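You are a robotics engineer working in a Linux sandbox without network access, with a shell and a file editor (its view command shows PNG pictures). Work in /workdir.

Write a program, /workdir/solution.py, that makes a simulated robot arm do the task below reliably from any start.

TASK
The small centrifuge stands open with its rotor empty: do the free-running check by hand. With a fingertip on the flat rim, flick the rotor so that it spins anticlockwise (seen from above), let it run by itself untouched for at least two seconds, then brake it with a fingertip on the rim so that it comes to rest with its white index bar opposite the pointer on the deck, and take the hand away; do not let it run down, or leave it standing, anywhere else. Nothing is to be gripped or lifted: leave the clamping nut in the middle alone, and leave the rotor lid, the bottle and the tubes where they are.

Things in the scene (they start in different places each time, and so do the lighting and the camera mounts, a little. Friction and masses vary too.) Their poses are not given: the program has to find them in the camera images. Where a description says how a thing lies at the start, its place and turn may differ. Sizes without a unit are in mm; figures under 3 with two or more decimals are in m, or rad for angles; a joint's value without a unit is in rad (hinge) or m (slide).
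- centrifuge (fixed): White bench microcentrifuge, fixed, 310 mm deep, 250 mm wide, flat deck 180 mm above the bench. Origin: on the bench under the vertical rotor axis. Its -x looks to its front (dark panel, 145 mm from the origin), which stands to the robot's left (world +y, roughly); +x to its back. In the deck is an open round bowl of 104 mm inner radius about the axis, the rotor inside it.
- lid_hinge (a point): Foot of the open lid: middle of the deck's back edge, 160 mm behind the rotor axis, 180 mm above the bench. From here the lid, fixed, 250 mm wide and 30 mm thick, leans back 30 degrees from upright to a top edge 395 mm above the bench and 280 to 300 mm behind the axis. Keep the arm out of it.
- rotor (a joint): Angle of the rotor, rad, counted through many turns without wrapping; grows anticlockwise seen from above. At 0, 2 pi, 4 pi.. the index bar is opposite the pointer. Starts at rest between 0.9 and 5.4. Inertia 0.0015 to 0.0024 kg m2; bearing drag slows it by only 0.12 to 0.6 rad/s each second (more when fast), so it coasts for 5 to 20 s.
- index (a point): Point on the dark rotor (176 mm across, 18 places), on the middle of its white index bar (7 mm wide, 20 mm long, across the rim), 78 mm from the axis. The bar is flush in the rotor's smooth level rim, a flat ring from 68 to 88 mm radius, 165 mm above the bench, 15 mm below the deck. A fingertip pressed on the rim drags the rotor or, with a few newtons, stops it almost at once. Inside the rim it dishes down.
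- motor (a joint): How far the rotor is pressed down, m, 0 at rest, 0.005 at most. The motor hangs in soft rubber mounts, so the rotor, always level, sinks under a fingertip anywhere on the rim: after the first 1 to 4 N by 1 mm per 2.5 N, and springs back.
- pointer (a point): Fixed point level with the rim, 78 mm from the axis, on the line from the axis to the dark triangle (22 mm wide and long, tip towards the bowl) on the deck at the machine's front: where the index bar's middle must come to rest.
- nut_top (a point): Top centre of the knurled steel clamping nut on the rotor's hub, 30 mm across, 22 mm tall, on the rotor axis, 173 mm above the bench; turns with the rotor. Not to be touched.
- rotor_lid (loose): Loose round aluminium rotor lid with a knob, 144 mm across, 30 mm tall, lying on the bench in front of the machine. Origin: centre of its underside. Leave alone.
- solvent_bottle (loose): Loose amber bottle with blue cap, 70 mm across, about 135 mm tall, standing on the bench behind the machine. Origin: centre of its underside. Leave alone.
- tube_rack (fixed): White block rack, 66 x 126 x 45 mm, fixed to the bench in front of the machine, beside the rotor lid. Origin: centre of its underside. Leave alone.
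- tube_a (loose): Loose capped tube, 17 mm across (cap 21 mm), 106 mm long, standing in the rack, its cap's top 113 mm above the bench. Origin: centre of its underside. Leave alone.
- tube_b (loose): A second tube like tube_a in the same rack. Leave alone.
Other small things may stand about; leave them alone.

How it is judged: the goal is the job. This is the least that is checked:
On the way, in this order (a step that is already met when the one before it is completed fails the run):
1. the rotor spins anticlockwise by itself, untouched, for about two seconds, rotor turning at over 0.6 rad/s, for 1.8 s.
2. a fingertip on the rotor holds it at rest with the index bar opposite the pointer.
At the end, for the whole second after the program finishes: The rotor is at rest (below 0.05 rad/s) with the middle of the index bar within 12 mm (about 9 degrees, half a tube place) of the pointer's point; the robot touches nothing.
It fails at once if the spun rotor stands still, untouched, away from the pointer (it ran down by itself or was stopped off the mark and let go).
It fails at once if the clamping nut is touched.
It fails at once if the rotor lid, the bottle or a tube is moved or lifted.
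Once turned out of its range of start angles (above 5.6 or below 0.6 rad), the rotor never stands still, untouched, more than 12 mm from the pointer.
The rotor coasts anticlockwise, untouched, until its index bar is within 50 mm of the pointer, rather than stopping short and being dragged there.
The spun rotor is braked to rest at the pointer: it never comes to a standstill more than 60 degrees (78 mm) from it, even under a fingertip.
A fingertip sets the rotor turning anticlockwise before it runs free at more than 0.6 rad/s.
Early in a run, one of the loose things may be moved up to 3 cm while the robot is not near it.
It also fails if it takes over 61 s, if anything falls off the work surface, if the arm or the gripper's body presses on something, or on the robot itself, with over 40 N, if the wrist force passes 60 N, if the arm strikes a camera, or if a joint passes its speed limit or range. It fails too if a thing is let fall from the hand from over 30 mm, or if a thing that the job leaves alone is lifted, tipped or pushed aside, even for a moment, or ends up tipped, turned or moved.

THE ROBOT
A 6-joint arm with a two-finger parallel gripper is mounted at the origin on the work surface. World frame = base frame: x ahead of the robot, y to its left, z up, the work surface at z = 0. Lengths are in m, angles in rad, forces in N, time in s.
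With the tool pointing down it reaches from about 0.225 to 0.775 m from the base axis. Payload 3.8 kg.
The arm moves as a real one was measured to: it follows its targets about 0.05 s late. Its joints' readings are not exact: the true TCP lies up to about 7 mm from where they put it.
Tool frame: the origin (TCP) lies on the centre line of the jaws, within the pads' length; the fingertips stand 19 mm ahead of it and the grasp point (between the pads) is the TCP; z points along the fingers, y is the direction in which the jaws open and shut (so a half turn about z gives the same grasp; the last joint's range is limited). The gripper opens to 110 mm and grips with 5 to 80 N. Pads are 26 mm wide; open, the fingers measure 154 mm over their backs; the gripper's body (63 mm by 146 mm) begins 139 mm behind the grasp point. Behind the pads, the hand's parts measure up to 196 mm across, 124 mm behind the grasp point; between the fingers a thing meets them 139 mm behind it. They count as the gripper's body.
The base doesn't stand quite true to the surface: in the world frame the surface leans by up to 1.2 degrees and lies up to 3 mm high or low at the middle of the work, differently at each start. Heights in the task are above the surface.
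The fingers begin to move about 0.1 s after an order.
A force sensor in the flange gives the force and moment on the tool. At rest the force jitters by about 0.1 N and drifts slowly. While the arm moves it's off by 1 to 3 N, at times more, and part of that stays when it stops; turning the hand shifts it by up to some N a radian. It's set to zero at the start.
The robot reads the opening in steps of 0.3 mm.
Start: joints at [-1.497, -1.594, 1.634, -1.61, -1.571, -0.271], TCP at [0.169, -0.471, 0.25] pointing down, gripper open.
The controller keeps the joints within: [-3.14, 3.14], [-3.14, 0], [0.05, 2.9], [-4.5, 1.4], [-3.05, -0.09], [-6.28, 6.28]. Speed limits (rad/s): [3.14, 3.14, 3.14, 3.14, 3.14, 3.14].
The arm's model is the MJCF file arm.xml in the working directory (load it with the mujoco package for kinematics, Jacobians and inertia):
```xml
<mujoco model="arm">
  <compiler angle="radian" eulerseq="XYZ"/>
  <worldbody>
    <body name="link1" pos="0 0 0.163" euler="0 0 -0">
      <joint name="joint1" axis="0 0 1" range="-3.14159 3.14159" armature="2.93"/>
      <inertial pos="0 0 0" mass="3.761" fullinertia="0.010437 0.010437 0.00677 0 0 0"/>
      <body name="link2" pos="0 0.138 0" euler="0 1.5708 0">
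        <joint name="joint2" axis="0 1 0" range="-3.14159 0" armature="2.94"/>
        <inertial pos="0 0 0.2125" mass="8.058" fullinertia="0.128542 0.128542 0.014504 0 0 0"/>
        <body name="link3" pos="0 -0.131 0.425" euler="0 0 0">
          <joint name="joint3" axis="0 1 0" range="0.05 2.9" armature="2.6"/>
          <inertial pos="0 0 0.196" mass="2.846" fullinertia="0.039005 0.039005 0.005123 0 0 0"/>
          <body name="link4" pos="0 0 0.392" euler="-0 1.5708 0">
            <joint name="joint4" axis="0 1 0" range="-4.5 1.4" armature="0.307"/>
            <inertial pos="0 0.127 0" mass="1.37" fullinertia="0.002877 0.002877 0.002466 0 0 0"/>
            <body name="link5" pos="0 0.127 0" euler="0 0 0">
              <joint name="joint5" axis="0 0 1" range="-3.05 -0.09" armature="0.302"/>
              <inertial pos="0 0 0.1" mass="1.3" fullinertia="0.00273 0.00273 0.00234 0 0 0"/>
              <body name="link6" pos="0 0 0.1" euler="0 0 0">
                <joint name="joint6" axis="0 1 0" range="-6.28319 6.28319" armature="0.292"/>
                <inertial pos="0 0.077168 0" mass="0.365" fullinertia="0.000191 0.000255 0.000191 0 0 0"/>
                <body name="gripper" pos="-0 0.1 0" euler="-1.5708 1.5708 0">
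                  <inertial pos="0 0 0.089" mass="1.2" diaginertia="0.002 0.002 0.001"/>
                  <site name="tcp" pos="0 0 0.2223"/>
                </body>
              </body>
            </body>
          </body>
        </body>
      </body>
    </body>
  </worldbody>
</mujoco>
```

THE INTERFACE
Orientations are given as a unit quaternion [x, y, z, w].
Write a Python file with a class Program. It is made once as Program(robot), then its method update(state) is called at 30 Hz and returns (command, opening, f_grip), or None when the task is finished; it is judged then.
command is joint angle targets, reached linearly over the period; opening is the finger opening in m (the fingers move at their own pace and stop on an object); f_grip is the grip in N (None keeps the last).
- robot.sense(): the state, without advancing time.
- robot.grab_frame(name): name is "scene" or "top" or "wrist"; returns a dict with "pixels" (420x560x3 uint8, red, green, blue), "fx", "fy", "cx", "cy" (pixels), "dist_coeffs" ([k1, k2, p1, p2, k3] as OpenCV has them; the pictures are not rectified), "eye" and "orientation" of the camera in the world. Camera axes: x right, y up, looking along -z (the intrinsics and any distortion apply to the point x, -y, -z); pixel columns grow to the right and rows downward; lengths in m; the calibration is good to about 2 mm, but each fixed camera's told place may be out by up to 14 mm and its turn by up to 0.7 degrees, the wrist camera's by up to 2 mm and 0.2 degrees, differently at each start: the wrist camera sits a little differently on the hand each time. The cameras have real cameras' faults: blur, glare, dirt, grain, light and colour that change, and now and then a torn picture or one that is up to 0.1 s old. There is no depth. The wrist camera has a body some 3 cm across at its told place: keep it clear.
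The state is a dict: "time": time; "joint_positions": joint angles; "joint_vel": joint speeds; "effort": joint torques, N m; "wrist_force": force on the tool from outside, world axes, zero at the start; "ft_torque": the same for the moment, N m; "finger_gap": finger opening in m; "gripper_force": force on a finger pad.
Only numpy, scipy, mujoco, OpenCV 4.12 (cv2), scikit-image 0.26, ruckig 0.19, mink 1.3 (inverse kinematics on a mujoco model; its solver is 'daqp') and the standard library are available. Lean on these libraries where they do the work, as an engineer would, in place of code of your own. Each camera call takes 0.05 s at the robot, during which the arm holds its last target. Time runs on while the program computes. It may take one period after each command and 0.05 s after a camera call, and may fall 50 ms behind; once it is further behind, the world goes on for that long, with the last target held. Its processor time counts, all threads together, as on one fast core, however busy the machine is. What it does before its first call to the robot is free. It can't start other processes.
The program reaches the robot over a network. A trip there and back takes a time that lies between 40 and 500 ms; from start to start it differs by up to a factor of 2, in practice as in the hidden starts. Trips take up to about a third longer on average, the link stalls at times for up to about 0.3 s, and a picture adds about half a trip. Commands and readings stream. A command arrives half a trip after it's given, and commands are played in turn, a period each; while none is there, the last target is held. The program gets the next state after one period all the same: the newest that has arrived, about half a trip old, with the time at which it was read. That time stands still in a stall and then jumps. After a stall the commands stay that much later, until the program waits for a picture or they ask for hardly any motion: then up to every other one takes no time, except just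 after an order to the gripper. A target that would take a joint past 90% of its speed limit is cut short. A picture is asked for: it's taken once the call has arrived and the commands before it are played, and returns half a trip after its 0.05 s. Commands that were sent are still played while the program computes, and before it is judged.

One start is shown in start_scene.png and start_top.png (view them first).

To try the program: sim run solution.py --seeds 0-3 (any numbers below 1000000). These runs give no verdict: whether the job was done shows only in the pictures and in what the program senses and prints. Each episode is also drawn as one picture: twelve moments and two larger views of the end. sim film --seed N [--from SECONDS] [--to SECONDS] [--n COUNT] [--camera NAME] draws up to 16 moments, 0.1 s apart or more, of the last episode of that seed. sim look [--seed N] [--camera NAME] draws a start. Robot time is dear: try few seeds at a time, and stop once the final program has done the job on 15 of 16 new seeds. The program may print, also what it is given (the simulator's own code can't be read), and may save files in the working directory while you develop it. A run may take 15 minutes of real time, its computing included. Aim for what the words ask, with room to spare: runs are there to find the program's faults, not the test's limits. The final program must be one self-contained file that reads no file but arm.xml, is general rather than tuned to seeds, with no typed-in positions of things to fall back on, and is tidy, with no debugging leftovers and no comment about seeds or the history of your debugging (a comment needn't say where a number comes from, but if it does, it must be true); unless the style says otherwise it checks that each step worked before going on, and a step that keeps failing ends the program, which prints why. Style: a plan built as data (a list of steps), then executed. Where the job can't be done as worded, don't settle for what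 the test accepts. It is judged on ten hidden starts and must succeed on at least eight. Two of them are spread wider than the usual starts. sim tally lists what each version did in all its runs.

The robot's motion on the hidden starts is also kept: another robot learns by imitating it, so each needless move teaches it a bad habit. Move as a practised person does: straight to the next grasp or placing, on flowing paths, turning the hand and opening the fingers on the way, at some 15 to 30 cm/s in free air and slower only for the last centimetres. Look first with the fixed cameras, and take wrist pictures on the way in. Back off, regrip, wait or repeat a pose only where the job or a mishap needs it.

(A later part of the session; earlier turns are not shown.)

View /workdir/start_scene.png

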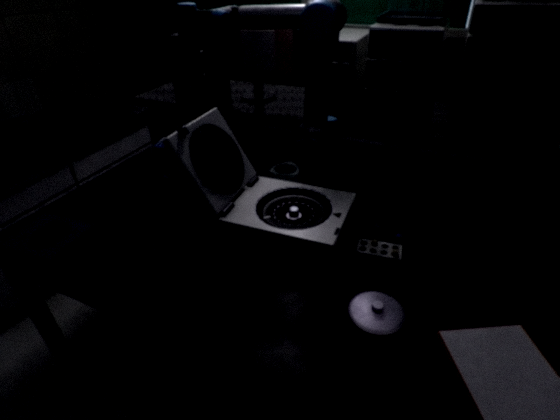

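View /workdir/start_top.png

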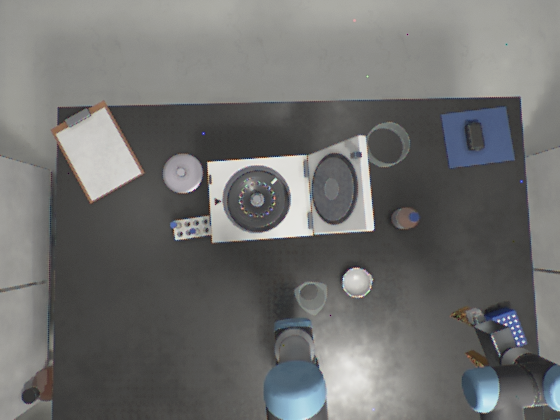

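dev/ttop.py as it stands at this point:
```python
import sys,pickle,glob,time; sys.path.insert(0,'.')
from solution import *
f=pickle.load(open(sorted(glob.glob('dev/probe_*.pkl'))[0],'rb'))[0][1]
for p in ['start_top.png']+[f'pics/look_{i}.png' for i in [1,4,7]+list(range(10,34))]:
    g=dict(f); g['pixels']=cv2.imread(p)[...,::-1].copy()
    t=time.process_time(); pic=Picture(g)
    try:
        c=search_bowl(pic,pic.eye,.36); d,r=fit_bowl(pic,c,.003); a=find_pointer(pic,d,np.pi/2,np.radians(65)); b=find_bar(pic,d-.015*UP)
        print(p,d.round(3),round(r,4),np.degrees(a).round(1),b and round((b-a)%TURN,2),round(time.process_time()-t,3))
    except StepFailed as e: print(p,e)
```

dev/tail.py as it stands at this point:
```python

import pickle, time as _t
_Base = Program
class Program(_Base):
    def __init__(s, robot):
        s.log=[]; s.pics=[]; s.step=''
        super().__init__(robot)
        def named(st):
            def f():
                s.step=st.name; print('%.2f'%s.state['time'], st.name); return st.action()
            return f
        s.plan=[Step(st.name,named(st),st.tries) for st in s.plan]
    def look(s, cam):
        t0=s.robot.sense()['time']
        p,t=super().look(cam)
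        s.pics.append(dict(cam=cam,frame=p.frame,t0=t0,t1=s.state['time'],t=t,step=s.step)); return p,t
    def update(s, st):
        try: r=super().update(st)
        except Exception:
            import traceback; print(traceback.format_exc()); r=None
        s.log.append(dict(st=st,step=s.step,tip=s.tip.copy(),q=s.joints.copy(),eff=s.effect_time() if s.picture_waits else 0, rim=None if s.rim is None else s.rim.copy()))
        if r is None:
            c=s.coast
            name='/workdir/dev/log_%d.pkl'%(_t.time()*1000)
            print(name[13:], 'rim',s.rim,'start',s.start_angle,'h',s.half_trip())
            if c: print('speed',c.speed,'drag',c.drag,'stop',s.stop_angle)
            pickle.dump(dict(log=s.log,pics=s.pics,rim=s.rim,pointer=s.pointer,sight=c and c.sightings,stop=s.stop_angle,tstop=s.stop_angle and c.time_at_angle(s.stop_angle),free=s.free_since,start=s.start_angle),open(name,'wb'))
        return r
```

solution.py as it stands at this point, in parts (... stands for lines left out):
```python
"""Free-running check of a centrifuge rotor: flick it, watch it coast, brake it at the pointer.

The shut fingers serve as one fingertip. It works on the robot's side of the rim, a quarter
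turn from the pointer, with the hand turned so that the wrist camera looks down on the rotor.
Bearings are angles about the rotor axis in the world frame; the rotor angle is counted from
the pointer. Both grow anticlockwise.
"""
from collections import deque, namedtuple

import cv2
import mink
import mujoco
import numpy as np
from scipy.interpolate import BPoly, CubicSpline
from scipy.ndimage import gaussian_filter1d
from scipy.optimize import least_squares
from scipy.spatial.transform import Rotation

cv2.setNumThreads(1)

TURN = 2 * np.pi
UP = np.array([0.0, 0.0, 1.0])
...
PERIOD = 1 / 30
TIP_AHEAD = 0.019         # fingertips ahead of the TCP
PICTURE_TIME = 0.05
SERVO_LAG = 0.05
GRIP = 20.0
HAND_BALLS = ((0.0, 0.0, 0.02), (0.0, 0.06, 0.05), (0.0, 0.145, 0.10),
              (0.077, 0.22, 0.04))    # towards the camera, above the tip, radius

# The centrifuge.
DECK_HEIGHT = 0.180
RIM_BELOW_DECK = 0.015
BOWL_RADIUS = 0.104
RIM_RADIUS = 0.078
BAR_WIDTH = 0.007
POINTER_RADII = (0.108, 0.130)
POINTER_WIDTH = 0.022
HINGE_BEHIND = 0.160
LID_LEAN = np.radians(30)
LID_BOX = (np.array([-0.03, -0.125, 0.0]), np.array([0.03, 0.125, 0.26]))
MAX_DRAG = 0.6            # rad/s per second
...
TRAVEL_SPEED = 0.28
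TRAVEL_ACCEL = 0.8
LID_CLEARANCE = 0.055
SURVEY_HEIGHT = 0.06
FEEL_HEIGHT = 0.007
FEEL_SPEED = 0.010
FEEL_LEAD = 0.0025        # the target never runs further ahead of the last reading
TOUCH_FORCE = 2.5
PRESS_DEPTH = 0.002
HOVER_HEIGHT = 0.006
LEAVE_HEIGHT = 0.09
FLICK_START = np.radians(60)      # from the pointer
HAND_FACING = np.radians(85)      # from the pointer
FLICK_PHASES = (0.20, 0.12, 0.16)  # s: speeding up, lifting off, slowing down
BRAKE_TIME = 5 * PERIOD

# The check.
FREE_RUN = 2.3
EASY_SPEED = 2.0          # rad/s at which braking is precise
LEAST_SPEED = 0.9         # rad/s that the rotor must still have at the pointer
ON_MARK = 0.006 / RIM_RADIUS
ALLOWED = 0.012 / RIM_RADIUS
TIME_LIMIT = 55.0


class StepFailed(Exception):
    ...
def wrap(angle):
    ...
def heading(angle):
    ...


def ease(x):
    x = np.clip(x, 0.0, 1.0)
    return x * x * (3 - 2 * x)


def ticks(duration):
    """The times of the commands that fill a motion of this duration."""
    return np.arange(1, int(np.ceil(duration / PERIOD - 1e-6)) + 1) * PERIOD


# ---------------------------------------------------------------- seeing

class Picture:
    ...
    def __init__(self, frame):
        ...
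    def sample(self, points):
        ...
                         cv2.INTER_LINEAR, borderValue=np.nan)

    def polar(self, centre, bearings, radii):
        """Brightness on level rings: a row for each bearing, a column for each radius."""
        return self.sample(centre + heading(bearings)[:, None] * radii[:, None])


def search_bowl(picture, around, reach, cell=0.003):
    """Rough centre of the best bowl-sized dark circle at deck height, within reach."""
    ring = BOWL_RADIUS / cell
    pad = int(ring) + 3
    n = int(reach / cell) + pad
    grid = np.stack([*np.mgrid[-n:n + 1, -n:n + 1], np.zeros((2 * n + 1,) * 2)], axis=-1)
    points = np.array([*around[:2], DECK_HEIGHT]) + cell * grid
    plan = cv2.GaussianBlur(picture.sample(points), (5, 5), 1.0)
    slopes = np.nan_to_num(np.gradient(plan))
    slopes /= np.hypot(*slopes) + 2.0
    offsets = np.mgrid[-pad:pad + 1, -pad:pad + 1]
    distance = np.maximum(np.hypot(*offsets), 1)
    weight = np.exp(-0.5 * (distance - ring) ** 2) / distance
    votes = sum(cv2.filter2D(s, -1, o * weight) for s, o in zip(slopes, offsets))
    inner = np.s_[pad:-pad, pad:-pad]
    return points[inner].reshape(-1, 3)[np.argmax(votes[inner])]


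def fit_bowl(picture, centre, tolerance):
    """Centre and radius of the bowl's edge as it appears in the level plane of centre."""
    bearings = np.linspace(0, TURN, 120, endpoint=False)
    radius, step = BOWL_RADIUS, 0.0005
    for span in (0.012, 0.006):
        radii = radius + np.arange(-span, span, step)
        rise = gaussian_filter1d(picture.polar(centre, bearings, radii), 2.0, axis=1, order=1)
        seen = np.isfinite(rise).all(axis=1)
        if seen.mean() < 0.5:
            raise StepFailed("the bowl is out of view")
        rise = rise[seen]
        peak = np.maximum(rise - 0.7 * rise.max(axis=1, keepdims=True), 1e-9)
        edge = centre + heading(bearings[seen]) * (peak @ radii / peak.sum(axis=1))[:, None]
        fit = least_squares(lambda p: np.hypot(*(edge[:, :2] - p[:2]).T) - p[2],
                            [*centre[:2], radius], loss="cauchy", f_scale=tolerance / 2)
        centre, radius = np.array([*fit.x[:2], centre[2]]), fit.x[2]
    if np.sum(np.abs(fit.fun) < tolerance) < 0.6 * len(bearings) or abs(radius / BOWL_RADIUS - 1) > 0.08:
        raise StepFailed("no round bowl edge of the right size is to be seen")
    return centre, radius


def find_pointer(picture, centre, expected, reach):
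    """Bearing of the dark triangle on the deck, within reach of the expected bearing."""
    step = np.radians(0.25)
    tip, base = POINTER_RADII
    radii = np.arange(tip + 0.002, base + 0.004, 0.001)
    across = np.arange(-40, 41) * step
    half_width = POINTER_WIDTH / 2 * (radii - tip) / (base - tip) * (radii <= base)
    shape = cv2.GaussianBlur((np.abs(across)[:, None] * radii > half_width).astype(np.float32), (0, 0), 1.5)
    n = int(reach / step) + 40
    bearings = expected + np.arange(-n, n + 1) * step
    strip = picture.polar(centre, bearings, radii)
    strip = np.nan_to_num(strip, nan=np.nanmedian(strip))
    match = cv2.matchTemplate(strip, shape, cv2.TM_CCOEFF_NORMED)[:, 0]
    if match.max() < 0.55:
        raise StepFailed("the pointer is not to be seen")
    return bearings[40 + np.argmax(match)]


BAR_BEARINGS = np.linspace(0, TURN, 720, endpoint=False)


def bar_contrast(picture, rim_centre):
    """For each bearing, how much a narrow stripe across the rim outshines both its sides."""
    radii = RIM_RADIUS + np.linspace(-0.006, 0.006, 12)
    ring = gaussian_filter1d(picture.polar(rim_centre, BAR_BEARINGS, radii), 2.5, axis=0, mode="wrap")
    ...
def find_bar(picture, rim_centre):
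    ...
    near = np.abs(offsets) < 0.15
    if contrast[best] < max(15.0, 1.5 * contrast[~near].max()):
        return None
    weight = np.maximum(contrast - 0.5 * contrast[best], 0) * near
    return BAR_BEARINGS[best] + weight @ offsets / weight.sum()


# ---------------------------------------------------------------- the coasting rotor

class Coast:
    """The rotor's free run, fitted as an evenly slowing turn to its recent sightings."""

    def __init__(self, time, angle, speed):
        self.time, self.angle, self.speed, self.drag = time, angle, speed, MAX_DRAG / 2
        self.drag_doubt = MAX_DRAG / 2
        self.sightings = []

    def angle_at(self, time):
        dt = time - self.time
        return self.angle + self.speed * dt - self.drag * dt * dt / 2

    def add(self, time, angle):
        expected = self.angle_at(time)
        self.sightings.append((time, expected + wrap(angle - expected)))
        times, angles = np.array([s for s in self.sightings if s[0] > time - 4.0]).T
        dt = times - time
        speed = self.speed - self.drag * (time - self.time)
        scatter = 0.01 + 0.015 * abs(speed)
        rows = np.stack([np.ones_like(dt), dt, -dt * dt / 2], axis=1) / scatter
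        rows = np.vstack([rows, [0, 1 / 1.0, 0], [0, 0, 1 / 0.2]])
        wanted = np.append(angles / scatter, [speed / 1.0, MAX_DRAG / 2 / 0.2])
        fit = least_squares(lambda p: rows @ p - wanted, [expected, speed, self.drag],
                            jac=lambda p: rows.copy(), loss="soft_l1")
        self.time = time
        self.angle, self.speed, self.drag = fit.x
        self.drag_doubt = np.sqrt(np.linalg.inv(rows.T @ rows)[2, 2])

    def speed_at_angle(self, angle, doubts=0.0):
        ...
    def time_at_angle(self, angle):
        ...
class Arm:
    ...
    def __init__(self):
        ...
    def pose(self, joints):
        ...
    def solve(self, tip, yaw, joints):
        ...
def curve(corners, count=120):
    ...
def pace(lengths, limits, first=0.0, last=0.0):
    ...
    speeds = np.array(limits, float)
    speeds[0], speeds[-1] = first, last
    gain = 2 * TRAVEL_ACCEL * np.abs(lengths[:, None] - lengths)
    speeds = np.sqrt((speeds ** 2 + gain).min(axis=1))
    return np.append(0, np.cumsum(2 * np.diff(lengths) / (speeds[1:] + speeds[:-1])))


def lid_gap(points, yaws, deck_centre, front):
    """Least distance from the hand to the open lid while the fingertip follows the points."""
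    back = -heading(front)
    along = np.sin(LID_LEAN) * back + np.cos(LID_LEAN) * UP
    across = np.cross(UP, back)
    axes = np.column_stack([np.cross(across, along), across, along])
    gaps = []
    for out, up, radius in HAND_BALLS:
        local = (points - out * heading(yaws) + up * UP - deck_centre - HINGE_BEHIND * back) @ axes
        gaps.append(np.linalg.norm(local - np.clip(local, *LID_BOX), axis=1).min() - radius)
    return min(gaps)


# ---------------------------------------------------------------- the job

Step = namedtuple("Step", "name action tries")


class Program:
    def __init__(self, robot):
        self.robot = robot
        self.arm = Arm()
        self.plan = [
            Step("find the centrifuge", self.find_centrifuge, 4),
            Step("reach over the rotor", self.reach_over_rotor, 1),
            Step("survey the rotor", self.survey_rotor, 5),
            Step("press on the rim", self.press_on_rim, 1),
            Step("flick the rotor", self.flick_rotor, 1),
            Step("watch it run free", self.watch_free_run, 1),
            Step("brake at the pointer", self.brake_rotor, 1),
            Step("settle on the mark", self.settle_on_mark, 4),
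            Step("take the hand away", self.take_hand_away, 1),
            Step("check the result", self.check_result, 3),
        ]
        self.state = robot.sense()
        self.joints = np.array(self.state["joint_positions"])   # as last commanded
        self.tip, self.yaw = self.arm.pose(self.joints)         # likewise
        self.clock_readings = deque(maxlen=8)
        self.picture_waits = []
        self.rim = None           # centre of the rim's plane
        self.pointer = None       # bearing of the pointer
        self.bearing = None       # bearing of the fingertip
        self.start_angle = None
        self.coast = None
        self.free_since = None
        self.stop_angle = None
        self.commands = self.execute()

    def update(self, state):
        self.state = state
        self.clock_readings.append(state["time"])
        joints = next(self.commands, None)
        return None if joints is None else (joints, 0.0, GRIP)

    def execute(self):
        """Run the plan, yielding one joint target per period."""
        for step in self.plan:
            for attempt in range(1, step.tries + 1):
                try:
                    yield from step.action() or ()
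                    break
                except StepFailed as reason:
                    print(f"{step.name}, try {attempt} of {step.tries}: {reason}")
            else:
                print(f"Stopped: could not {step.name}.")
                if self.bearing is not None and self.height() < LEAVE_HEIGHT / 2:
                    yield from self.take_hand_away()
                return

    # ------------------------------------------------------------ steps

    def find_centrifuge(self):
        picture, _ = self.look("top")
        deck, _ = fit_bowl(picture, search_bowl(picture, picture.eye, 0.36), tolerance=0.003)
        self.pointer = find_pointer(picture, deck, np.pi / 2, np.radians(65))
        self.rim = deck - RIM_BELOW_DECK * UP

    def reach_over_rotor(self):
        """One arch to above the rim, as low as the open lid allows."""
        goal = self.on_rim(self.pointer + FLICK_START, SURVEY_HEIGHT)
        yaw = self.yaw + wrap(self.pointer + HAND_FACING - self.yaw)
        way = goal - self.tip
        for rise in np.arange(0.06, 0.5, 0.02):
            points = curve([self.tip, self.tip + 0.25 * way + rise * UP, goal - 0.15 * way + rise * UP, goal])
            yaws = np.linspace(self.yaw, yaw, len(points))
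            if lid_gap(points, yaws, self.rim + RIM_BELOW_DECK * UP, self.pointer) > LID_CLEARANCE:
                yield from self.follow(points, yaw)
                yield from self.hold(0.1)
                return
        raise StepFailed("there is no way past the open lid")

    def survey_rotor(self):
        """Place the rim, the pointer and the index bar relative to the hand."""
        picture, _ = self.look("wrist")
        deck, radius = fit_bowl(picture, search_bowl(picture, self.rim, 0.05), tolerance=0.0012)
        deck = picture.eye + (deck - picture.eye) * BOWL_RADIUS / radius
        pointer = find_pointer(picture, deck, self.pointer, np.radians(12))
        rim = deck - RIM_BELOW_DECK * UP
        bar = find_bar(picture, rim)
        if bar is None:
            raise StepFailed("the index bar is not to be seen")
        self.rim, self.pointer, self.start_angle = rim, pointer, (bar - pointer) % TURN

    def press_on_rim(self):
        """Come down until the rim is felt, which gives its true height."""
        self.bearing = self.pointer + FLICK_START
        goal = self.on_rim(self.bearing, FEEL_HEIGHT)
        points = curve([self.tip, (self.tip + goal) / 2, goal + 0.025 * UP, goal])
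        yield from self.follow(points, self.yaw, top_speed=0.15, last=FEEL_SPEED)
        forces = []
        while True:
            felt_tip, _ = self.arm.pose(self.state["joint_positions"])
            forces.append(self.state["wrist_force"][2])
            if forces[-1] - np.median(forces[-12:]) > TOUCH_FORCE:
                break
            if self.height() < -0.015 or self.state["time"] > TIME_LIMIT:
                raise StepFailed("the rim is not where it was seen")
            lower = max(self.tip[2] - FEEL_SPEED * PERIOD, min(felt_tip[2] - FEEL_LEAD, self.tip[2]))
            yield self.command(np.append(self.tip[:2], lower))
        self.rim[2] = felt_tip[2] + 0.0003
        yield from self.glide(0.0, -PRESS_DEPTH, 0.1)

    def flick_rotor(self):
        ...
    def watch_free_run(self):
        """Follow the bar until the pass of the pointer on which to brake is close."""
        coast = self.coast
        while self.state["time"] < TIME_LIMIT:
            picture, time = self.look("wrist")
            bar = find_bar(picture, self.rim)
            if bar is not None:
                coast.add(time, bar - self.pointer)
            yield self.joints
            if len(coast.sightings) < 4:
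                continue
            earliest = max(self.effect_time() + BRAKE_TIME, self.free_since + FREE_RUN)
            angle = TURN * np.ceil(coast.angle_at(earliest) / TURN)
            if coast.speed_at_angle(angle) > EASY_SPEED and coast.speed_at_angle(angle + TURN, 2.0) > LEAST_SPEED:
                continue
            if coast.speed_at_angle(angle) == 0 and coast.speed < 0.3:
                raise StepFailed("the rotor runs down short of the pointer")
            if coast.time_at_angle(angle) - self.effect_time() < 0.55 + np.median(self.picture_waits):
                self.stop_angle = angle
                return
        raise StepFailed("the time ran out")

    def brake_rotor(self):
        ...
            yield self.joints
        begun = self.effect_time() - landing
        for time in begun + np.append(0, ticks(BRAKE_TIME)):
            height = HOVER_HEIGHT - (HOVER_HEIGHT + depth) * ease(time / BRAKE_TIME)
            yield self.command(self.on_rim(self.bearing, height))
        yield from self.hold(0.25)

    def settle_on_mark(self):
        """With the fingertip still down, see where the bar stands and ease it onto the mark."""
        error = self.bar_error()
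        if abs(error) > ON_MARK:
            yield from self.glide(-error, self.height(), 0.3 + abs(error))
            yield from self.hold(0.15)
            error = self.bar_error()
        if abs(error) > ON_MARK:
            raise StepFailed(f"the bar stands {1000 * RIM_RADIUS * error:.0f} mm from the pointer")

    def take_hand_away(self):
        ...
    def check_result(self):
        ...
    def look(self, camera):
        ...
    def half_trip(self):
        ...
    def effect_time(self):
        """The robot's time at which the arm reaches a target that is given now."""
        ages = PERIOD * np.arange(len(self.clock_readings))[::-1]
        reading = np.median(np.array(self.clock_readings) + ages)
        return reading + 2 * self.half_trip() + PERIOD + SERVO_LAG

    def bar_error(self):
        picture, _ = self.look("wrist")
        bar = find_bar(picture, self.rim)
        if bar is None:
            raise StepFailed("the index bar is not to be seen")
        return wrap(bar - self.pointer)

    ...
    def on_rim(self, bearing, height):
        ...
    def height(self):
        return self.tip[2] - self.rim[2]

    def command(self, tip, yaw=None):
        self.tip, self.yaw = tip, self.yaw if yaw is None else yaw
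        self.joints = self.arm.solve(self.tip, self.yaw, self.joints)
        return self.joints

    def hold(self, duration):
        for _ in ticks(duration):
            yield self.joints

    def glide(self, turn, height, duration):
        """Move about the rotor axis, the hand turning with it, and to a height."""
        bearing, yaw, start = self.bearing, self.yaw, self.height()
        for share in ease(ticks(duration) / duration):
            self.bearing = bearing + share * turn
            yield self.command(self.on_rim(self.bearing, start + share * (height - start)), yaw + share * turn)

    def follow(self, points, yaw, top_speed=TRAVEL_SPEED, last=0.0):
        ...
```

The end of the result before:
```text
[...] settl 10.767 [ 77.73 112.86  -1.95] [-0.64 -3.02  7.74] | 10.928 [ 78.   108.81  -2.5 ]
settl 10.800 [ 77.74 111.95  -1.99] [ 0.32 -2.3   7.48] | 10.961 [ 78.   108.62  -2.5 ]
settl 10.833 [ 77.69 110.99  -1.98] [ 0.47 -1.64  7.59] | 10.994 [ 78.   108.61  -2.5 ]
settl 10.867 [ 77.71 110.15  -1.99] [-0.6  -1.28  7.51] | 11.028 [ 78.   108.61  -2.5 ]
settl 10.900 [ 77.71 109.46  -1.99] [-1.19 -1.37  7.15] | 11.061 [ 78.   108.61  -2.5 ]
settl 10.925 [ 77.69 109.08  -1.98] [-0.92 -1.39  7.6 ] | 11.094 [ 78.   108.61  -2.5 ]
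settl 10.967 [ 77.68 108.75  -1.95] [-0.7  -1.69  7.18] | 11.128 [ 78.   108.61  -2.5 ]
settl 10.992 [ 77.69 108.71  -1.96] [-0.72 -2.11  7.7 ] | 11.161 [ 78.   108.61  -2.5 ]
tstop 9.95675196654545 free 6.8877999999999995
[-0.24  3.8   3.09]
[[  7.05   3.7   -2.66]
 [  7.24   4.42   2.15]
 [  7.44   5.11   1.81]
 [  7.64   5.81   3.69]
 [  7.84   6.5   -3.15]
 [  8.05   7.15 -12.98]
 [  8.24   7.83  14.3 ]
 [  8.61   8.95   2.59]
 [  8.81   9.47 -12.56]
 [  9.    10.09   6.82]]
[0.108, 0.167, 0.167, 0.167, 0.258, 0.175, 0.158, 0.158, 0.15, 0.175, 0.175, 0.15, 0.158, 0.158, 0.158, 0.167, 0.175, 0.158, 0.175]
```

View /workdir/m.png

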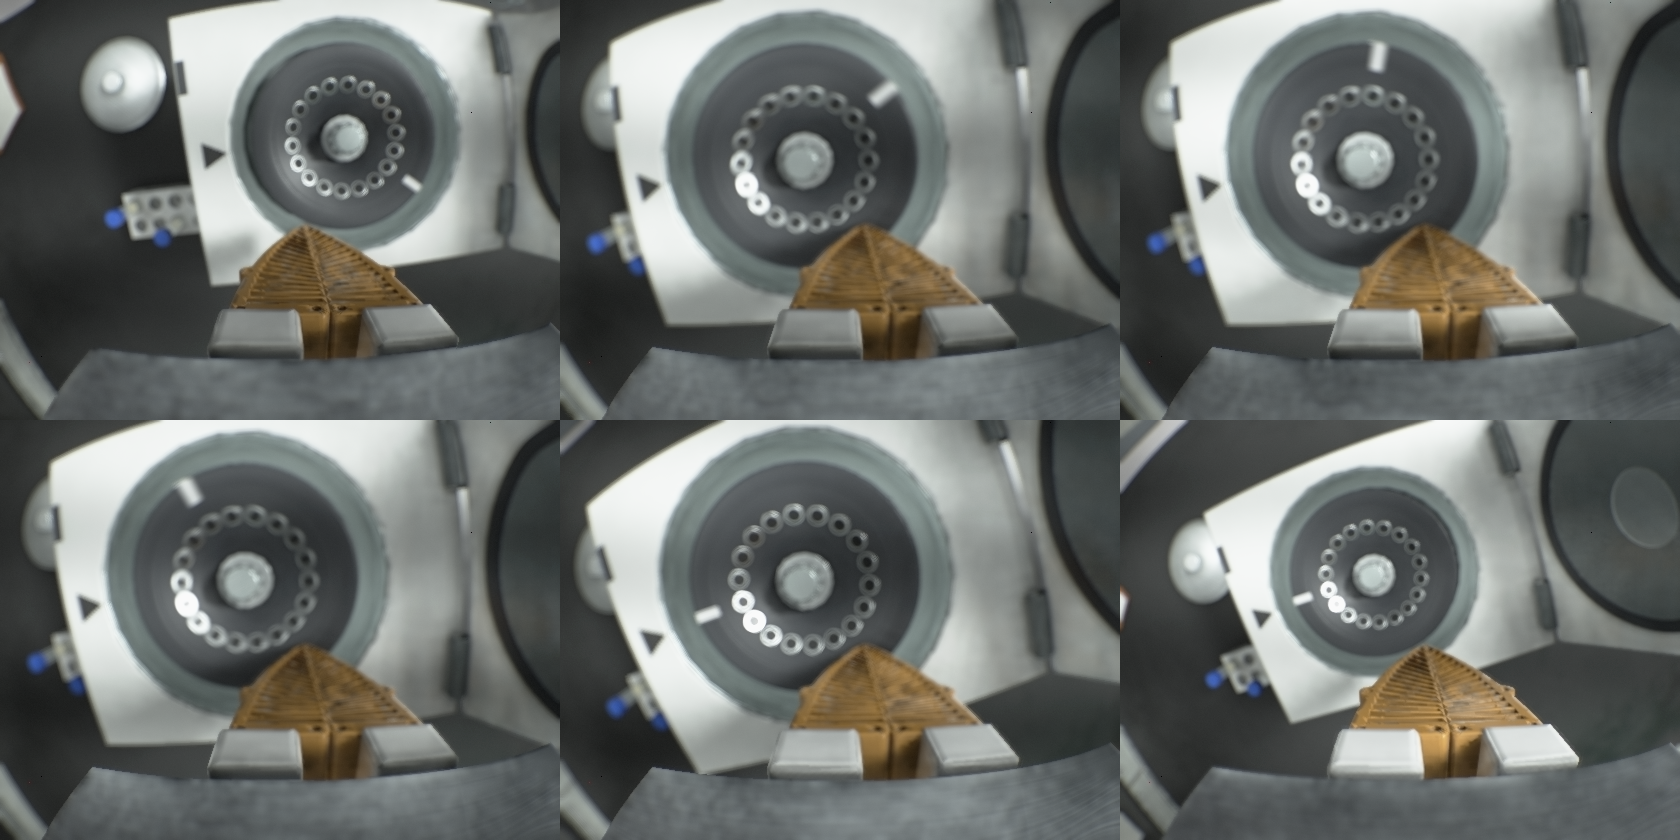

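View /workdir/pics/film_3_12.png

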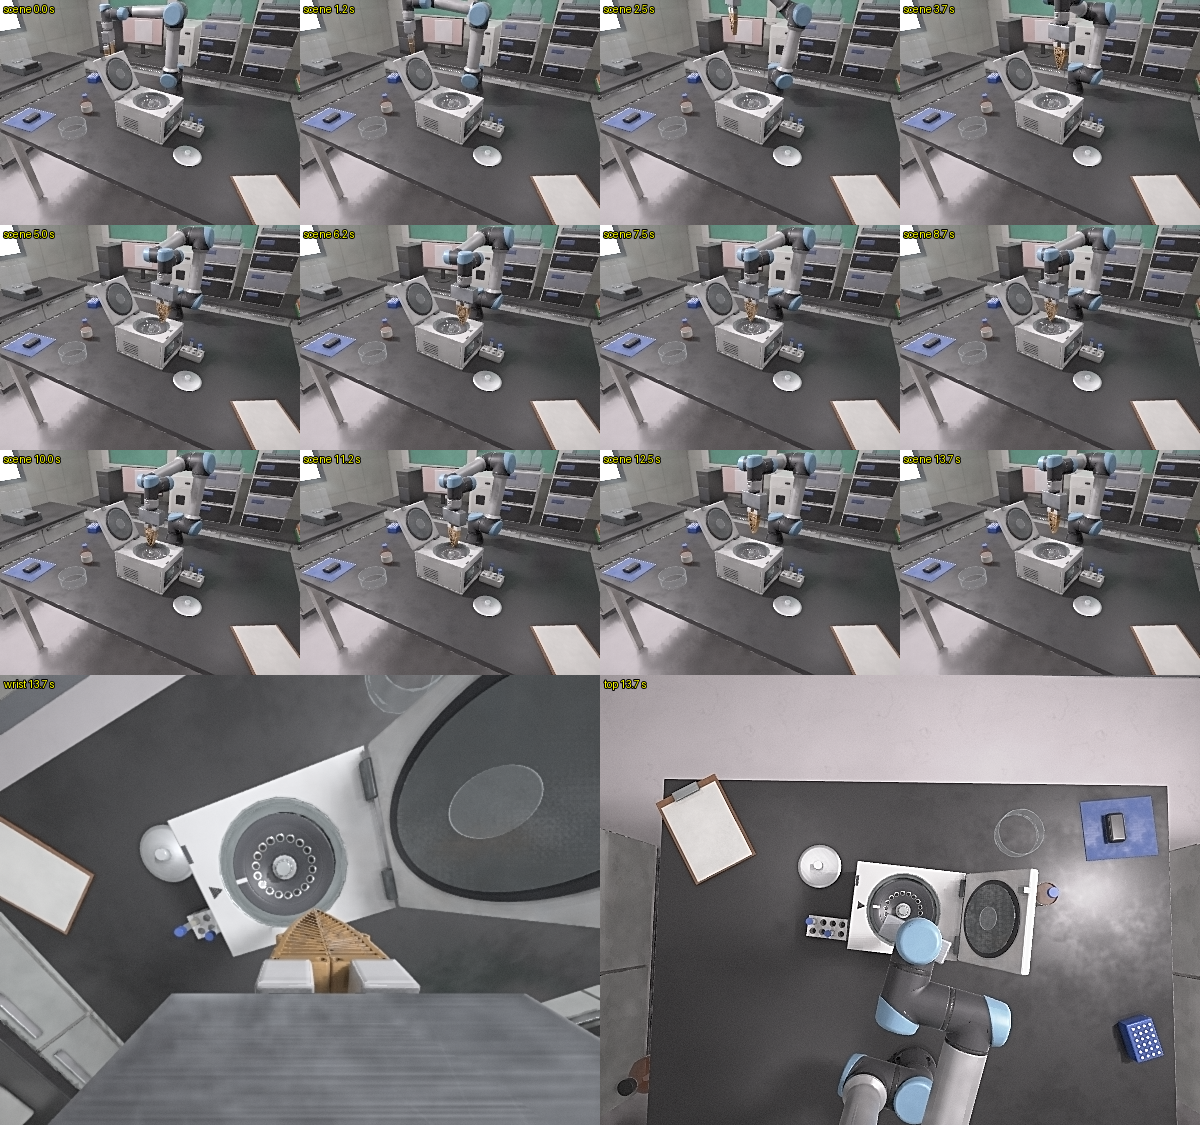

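```bash
cd /workdir; cat > dev/rect.py <<'E'
import sys,pickle,glob; sys.path.insert(0,'.')
from solution import *
np.set_printoptions(precision=0,suppress=True,linewidth=200)
L=pickle.load(open(sorted(glob.glob('dev/log_*.pkl'))[int(sys.argv[1])],'rb')); rim=L['rim']+.0008*UP
W=[q for q in L['pics'] if q['cam']=='wrist']
out=[];out2=[]
for q in (W[0],W[2],W[-1]):
    p=Picture(q['frame']); n=300
    g=np.stack([*np.mgrid[n:-n:-1,n:-n:-1],np.zeros((2*n,2*n))],-1)*.0005
    for z,rs,o in((0,(68,88,15),out),(.015,(104,108,130),out2)):
        im=cv2.cvtColor(np.nan_to_num(p.sample(rim+z*UP+g)).astype(np.uint8),cv2.COLOR_GRAY2BGR)
        for r in rs: cv2.circle(im,(n,n),2*r,(0,0,255),1)
        a=L['pointer']; cv2.line(im,(n,n),(int(n-300*np.sin(a)),int(n-300*np.cos(a))),(0,255,0),1)
        o.append(im)
    print(np.nanmedian(p.polar(rim+.015*UP,np.linspace(0,TURN,90),np.arange(.085,.115,.001)),axis=0))
cv2.imwrite('m.png',np.vstack([np.hstack(out),np.hstack(out2)]))
E
python dev/rect.py -1
```

View /workdir/m.png

```text
[111. 114. 116. 118. 118. 118. 118. 119. 119. 118. 119. 118. 119. 120. 120. 121. 123. 129. 136. 146. 164. 181. 197. 210. 219. 224. 226. 227. 226. 227.]
[119. 120. 120. 121. 120. 119. 118. 118. 117. 116. 116. 115. 114. 116. 117. 121. 126. 132. 139. 144. 156. 170. 184. 195. 206. 213. 214. 214. 214. 211.]
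[100. 109. 115. 121. 121. 122. 124. 123. 121. 120. 118. 116. 116. 116. 116. 117. 121. 127. 135. 144. 154. 170. 186. 203. 213. 218. 219. 218. 218. 217.]
```

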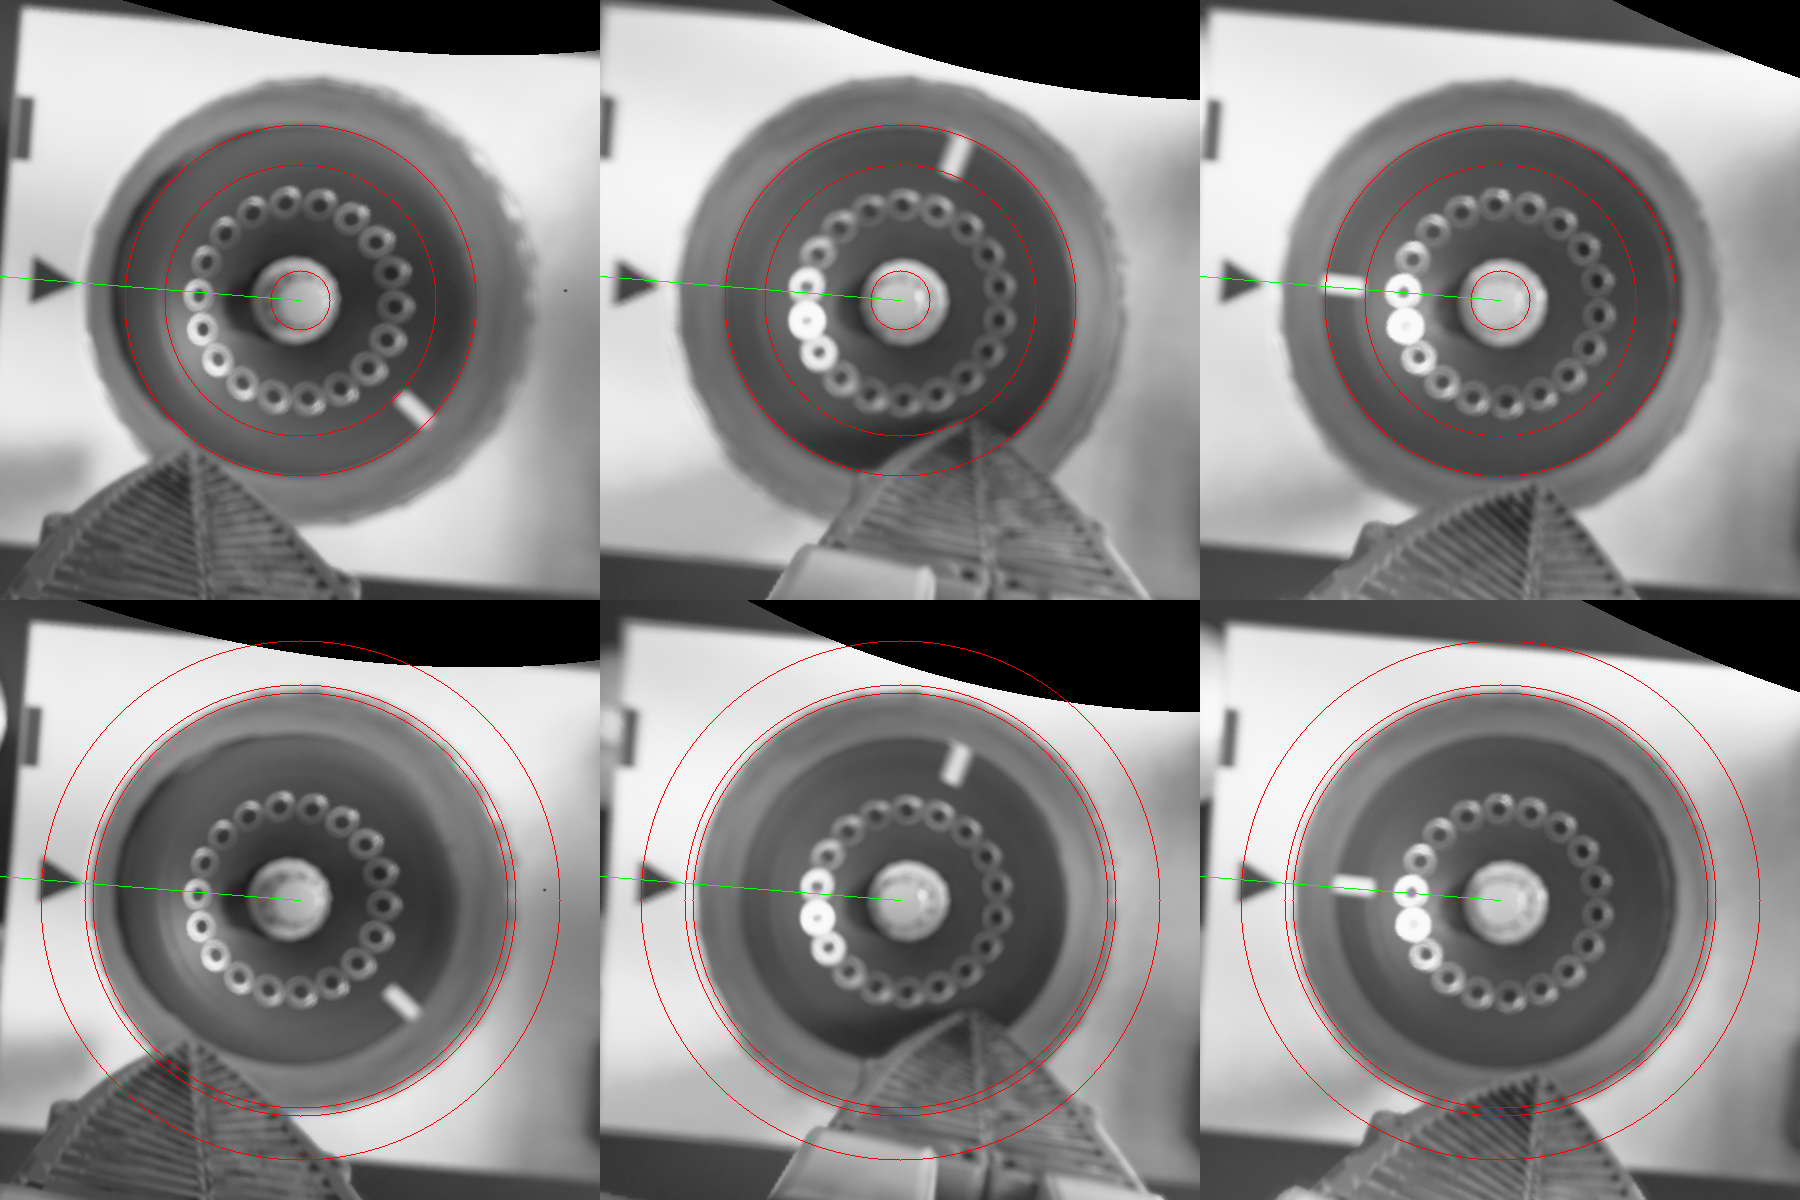

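```bash
cd /workdir; cat > dev/ed1.py <<'E'
import re
s=open('solution.py').read()
def between(a,b,new):
    global s
    i=s.index(a); j=s.index(b,i); s=s[:i]+new+s[j:]
def rep(a,b):
    global s
    assert s.count(a)==1,(a,s.count(a)); s=s.replace(a,b)
rep('''DECK_HEIGHT = 0.180
RIM_BELOW_DECK = 0.015
BOWL_RADIUS = 0.104
''','''RIM_HEIGHT = 0.165
DECK_ABOVE_RIM = 0.015
Edge = namedtuple("Edge", "radius above_rim")     # a level circle that is darker inside
BOWL_EDGE = Edge(0.1055, DECK_ABOVE_RIM)          # the bowl with its lip
ROTOR_EDGE = Edge(0.088, 0.0)
''')
between('def search_bowl','def find_pointer','''def search_circle(picture, around, radius, reach, cell=0.003):
    """Rough centre of the best dark circle of this radius, level with and within reach of a point."""
    ring = radius / cell
    pad = int(ring) + 3
    n = int(reach / cell) + pad
    points = around + cell * np.stack([*np.mgrid[-n:n + 1, -n:n + 1], np.zeros((2 * n + 1,) * 2)], axis=-1)
    plan = cv2.GaussianBlur(picture.sample(points), (5, 5), 1.0)
    slopes = np.nan_to_num(np.gradient(plan))
    slopes /= np.hypot(*slopes) + 2.0
    offsets = np.mgrid[-pad:pad + 1, -pad:pad + 1]
    distance = np.maximum(np.hypot(*offsets), 1)
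    weight = np.exp(-0.5 * (distance - ring) ** 2) / distance
    votes = sum(cv2.filter2D(s, -1, o * weight) for s, o in zip(slopes, offsets))
    inner = np.s_[pad:-pad, pad:-pad]
    return points[inner].reshape(-1, 3)[np.argmax(votes[inner])]


def fit_circle(picture, centre, radius, tolerance):
    """Refined centre and radius of a dark circle in the level plane of centre, or None."""
    bearings = np.linspace(0, TURN, 120, endpoint=False)
    for span in (0.010, 0.006):
        radii = radius + np.arange(-span, span, 0.0005)
        rise = gaussian_filter1d(picture.polar(centre, bearings, radii), 2.0, axis=1, order=1)
        seen = np.isfinite(rise).all(axis=1)
        if seen.mean() < 0.5:
            return None
        rise = rise[seen]
        # The bowl's wall can be bright too, so of the strong rises the outermost counts.
        strong = (rise >= 0.5 * rise.max(axis=1, keepdims=True)) & (rise >= maximum_filter1d(rise, 5, axis=1))
        edge = centre + heading(bearings[seen]) * np.where(strong, radii, 0).max(axis=1, keepdims=True)
        fit = least_squares(lambda p: np.hypot(*(edge[:, :2] - p[:2]).T) - p[2],
                            [*centre[:2], radius], loss="cauchy", f_scale=tolerance / 2)
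        centre, radius = np.array([*fit.x[:2], centre[2]]), fit.x[2]
    return (centre, radius) if np.sum(np.abs(fit.fun) < tolerance) > 0.55 * len(bearings) else None


def find_rim(picture, around, reach, close):
    """Centre of the rim's plane. A close view gives its height too, from the apparent size."""
    for edge in (BOWL_EDGE, ROTOR_EDGE):
        rough = search_circle(picture, around + edge.above_rim * UP, edge.radius, reach)
        circle = fit_circle(picture, rough, edge.radius, 0.0015 if close else 0.004)
        if circle is not None and abs(circle[1] / edge.radius - 1) < (0.06 if close else 0.12):
            centre, radius = circle
            if close:
                centre = picture.eye + (centre - picture.eye) * edge.radius / radius
            return centre - edge.above_rim * UP
    raise StepFailed("neither the bowl's edge nor the rotor's is to be seen")


''')
rep('import gaussian_filter1d','import gaussian_filter1d, maximum_filter1d')
rep('def find_pointer(picture, centre,','def find_pointer(picture, rim,')
rep('picture.polar(centre, bearings, radii)\n    strip','picture.polar(rim + DECK_ABOVE_RIM * UP, bearings, radii)\n    strip')
between('BAR_BEARINGS =','# ---------------------------------------------------------------- the coasting','''def find_bar(picture, rim, hidden=None):
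    """Bearing of the white index bar, or None if no stripe across the rim clearly outshines its sides.

    hidden is the bearing at which the fingers cover the rim."""
    bearings = np.linspace(0, TURN, 720, endpoint=False)
    radii = RIM_RADIUS + np.linspace(-0.006, 0.006, 12)
    ring = gaussian_filter1d(picture.polar(rim, bearings, radii), 2.5, axis=0, mode="wrap")
    bands = ring.reshape(len(ring), 3, -1).mean(axis=2)
    side = round(1.5 * BAR_WIDTH / RIM_RADIUS / bearings[1])
    sides = np.maximum(np.roll(bands, side, axis=0), np.roll(bands, -side, axis=0))
    contrast = np.nan_to_num((bands - sides).min(axis=1))
    if hidden is not None:
        contrast[np.abs(wrap(bearings - hidden)) < 0.4] = 0
    best = np.argmax(contrast)
    offsets = wrap(bearings - bearings[best])
    near = np.abs(offsets) < 0.15
    if contrast[best] < max(15.0, 1.5 * contrast[~near].max()):
        return None
    weight = np.maximum(contrast - 0.5 * contrast[best], 0) * near
    return bearings[best] + weight @ offsets / weight.sum()


''')
rep('def lid_gap(points, yaws, deck_centre, front):','def lid_gap(points, yaws, rim, front):')
rep('''    gaps = []
''','''    hinge = rim + DECK_ABOVE_RIM * UP + HINGE_BEHIND * back
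    gaps = []
''')
rep('- deck_centre - HINGE_BEHIND * back) @','- hinge) @')
rep('self.rim + RIM_BELOW_DECK * UP, self.pointer)','self.rim, self.pointer)')
between('        deck, _ = fit_bowl','    def reach_over','''        rim = find_rim(picture, np.append(picture.eye[:2], RIM_HEIGHT), 0.36, close=False)
        self.rim, self.pointer = rim, find_pointer(picture, rim, np.pi / 2, np.radians(65))

''')
between('        deck, radius = fit_bowl','        bar = find_bar','''        rim = find_rim(picture, self.rim, 0.05, close=True)
        pointer = find_pointer(picture, rim, self.pointer, np.radians(12))
''')
between('        forces = []','    def settle_on_mark','''        levels, forces = [], []
        while len(forces) < 3 or min(forces[-2:]) - np.median(forces[-20:]) < TOUCH_FORCE:
            if self.height() < -0.015 or self.state["time"] > TIME_LIMIT:
                raise StepFailed("the rim is not where it was seen")
            levels.append(self.arm.pose(self.state["joint_positions"])[0][2])
            forces.append(self.state["wrist_force"][2])
            fall = np.clip(self.tip[2] - (levels[-1] - FEEL_LEAD), 0, FEEL_SPEED * PERIOD)
            yield self.command(self.tip - fall * UP)
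        untouched = np.array(forces) < np.median(forces[-20:]) + 1.0
        self.rim[2] = np.array(levels)[untouched][-1]

    def flick_rotor(self):
        """Sweep along the rim and lift off, fast enough for a free run that ends at the pointer.

        A second flick lands on the move, so that it never stops the rotor."""
        speeding, lifting, slowing = FLICK_PHASES
        angle = self.start_angle
        if self.coast is not None:
            yield from self.glide(self.pointer + FLICK_START - self.bearing, HOVER_HEIGHT, 0.4, turn_hand=False)
            angle = self.coast.angle_at(self.effect_time())
        angle += FLICK_ARC
        run = SHORTEST_RUN + (-angle - SHORTEST_RUN) % TURN
        speed = np.sqrt(2 * MAX_DRAG * run + LEAST_SPEED ** 2)
        times = ticks(sum(FLICK_PHASES))
        middles = times - PERIOD / 2
        speeds = speed * (ease(middles / speeding) - ease((middles - speeding - lifting) / slowing))
        heights = (self.height() - (self.height() + PRESS_DEPTH) * ease(times / (0.8 * speeding))
                   + (PRESS_DEPTH + HOVER_HEIGHT) * ease((times - speeding) / (lifting + 0.04)))
        self.coast = Coast(self.effect_time() + speeding + lifting / 2, angle, speed)
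        for turn, height in zip(speeds * PERIOD, heights):
            self.bearing += turn
            yield self.command(self.on_rim(self.bearing, height))

    def watch_free_run(self):
        """Follow the bar until the pass of the pointer on which to brake is close."""
        coast = self.coast
        while self.state["time"] < TIME_LIMIT:
            picture, time = self.look("wrist")
            bar = find_bar(picture, self.rim, hidden=self.bearing)
            if bar is not None:
                coast.add(time, bar - self.pointer)
            yield self.joints
            if len(coast.sightings) < 4:
                continue
            now = self.effect_time()
            earliest = max(now - 0.1, coast.released + FREE_RUN)
            angle = TURN * np.ceil(coast.angle_at(earliest) / TURN)
            arrival = coast.speed_at_angle(angle)
            if arrival < 0.4 and coast.speed < 1.5 or coast.speed_at(coast.released + FREE_RUN) < 0.7:
                raise StepFailed("the rotor turns too slowly for its free run to the pointer")
            left = coast.time_at_angle(angle) - now
            awkward = arrival > EASY_SPEED or left < BRAKE_TIME / 2
            if awkward and coast.speed_at_angle(angle + TURN, doubts=2.0) > LEAST_SPEED:
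                continue
            if left < BRAKE_NOTICE + np.median(self.picture_waits):
                self.stop_time = now + left
                return
        raise StepFailed("the time ran out")

    def brake_rotor(self):
        """Bring the fingertip down so that it stops the bar at the pointer."""
        begin = self.stop_time - BRAKE_LEAD
        while self.effect_time() < begin:
            yield self.joints
        begun = min(self.effect_time() - begin, 2 * PERIOD)
        for time in begun + np.append(0, ticks(BRAKE_TIME)):
            height = HOVER_HEIGHT - (HOVER_HEIGHT + BRAKE_DEPTH) * ease(time / BRAKE_TIME)
            yield self.command(self.on_rim(self.bearing, height))
        yield from self.hold(0.25)

''')
rep('self.time, self.angle, self.speed, self.drag = time, angle, speed, MAX_DRAG / 2','self.released = time\n        self.time, self.angle, self.speed, self.drag = time, angle, speed, MAX_DRAG / 2')
rep('''    def angle_at(self, time):
        dt = time - self.time
        return self.angle + self.speed * dt - self.drag * dt * dt / 2
''','''    def speed_at(self, time):
        return self.speed - self.drag * (time - self.time)

    def angle_at(self, time):
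        return self.angle + (self.speed + self.speed_at(time)) / 2 * (time - self.time)
''')
rep('speed = self.speed - self.drag * (time - self.time)\n        scatter','speed = self.speed_at(time)\n        scatter')
rep('''        self.free_since = None
        self.stop_angle = None
''','''        self.stop_time = None
''')
rep('PRESS_DEPTH = 0.002\n','PRESS_DEPTH = 0.0025\nBRAKE_DEPTH = 0.003\n')
rep('BRAKE_TIME = 5 * PERIOD\n','''FLICK_ARC = 0.55          # about how far the rotor turns under the fingertip
BRAKE_TIME = 5 * PERIOD
BRAKE_LEAD = 0.16         # s from the start of the stroke to where the rotor, unbraked, would be on the mark
BRAKE_NOTICE = 0.45       # s that must remain after a picture, in case the link stalls
''')
rep('FREE_RUN = 2.3\n','FREE_RUN = 2.1\nSHORTEST_RUN = 6.4        # rad; takes longer than FREE_RUN\n')
rep('Step = namedtuple("Step", "name action tries")','Step = namedtuple("Step", "name action tries steps_back", defaults=(1, 0))')
between('            Step("find the','        ]','''            Step("find the centrifuge", self.find_centrifuge, tries=5),
            Step("reach over the rotor", self.reach_over_rotor),
            Step("survey the rotor", self.survey_rotor, tries=6),
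            Step("press on the rim", self.press_on_rim),
            Step("flick the rotor", self.flick_rotor),
            Step("watch the free run", self.watch_free_run, tries=3, steps_back=1),
            Step("brake at the pointer", self.brake_rotor),
            Step("settle on the mark", self.settle_on_mark, tries=5),
            Step("take the hand away", self.take_hand_away),
            Step("check the result", self.check_result, tries=3),
''')
between('        for step in self.plan:','    # ------------------------------------------------------------ steps','''        index, failures = 0, Counter()
        while index < len(self.plan):
            step = self.plan[index]
            try:
                yield from step.action() or ()
                index += 1
            except StepFailed as reason:
                failures[index] += 1
                print(f"{step.name}, try {failures[index]} of {step.tries}: {reason}")
                if failures[index] == step.tries:
                    print(f"Stopped: could not {step.name}.")
                    if self.bearing is not None and self.height() < LEAVE_HEIGHT / 2:
                        yield from self.take_hand_away()
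                    return
                index -= step.steps_back

''')
rep('import deque, namedtuple','import Counter, deque, namedtuple')
rep('deque(maxlen=8)','deque(maxlen=15)')
rep('reading = np.median(np.array(self.clock_readings) + ages)','reading = np.max(self.clock_readings + ages)     # a reading can be late, never early')
rep('''        bar = find_bar(picture, self.rim)
        if bar is None:
            raise StepFailed("the index bar is not to be seen")
        return''','''        bar = find_bar(picture, self.rim, hidden=self.bearing)
        if bar is None:
            raise StepFailed("the index bar is not to be seen")
        return''')
rep('''duration):
        """Move about the rotor axis, the hand turning with it, and to a height."""''','''duration, turn_hand=True):
        """Move the fingertip about the rotor axis and to a height."""''')
rep('''            yield self.command(self.on_rim(self.bearing, start + share * (height - start)), yaw + share * turn)''','''            tip = self.on_rim(self.bearing, start + share * (height - start))
            yield self.command(tip, yaw + share * turn if turn_hand else yaw)''')
open('solution.py','w').write(s)
E
python dev/ed1.py
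sed -i 's/c=search_bowl.*; a=find/d=find_rim(pic,np.append(pic.eye[:2],.165),.36,False); r=fit_circle(pic,d+.015*UP,.1055,.004)[1]; a=find/; s/d-.015\*UP/d/' dev/ttop.py; python dev/ttop.py
python - <<'E'
s=open('/workdir/dev/tail.py').read()
s=s.replace("Step(st.name,named(st),st.tries)","st._replace(action=named(st))")
s=s.replace(",'stop',s.stop_angle)",",'ran',s.stop_time and s.stop_time-c.released,'arrive',s.stop_time and c.speed_at(s.stop_time),'errs',s.errs)")
s=s.replace("stop=s.stop_angle,tstop=s.stop_angle and c.time_at_angle(s.stop_angle),free=s.free_since","tstop=s.stop_time,free=c and c.released,errs=s.errs,arrive=s.stop_time and c.speed_at(s.stop_time)")
s=s.replace("s.log=[];","s.log=[]; s.errs=[];").replace("print('%.2f'%s.state['time'], st.name); ","")
s=s.replace("    def update(","    def bar_error(s):\n        e=super().bar_error(); s.errs.append(round(float(e*78),1)); return e\n    def update(")
open('/workdir/dev/tail.py','w').write(s)
E
```

```text
start_top.png [0.582 0.133 0.165] 0.1032 93.8 3.89 0.043
pics/look_1.png [0.485 0.265 0.165] 0.1062 121.0 2.31 0.026
pics/look_4.png [0.631 0.049 0.165] 0.1061 93.0 3.6 0.029
pics/look_7.png [0.579 0.087 0.165] 0.1032 84.5 1.32 0.027
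pics/look_10.png [0.565 0.055 0.165] 0.1028 65.5 3.21 0.029
pics/look_11.png [ 0.617 -0.028  0.165] 0.1 61.0 1.58 0.03
pics/look_12.png [0.518 0.052 0.165] 0.1042 83.5 2.47 0.03
pics/look_13.png [0.623 0.161 0.165] 0.1042 87.8 1.25 0.028
pics/look_14.png [ 0.499 -0.038  0.165] 0.1037 81.8 3.78 0.03
pics/look_15.png [0.504 0.189 0.165] 0.1029 70.2 3.47 0.028
pics/look_16.png [0.592 0.073 0.165] 0.1047 65.8 3.69 0.028
pics/look_17.png [0.566 0.102 0.165] 0.1032 84.0 1.87 0.029
pics/look_18.png [0.579 0.119 0.165] 0.1019 70.2 5.27 0.031
pics/look_19.png [0.504 0.172 0.165] 0.104 78.5 2.3 0.029
pics/look_20.png [ 0.604 -0.016  0.165] 0.1001 63.2 2.74 0.031
pics/look_21.png [0.587 0.016 0.165] 0.1019 78.2 3.74 0.029
pics/look_22.png [0.631 0.031 0.165] 0.104 101.2 2.96 0.03
pics/look_23.png [0.607 0.119 0.165] 0.1047 95.0 3.84 0.026
pics/look_24.png [0.533 0.037 0.165] 0.1024 108.2 3.44 0.028
pics/look_25.png [ 0.477 -0.012  0.165] 0.1016 69.8 0.91 0.028
pics/look_26.png [ 0.571 -0.045  0.165] 0.1029 89.8 4.57 0.028
pics/look_27.png [0.559 0.125 0.165] 0.1026 70.5 5.09 0.027
pics/look_28.png [0.511 0.107 0.165] 0.103 92.8 1.12 0.027
pics/look_29.png [0.502 0.127 0.165] 0.1059 66.5 1.48 0.027
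pics/look_30.png [0.462 0.004 0.165] 0.1046 75.8 4.42 0.028
pics/look_31.png [0.586 0.014 0.165] 0.1035 103.5 3.96 0.027
pics/look_32.png [ 0.541 -0.058  0.165] 0.105 91.2 3.99 0.037
pics/look_33.png [0.514 0.124 0.165] 0.1055 102.2 3.55 0.035
```

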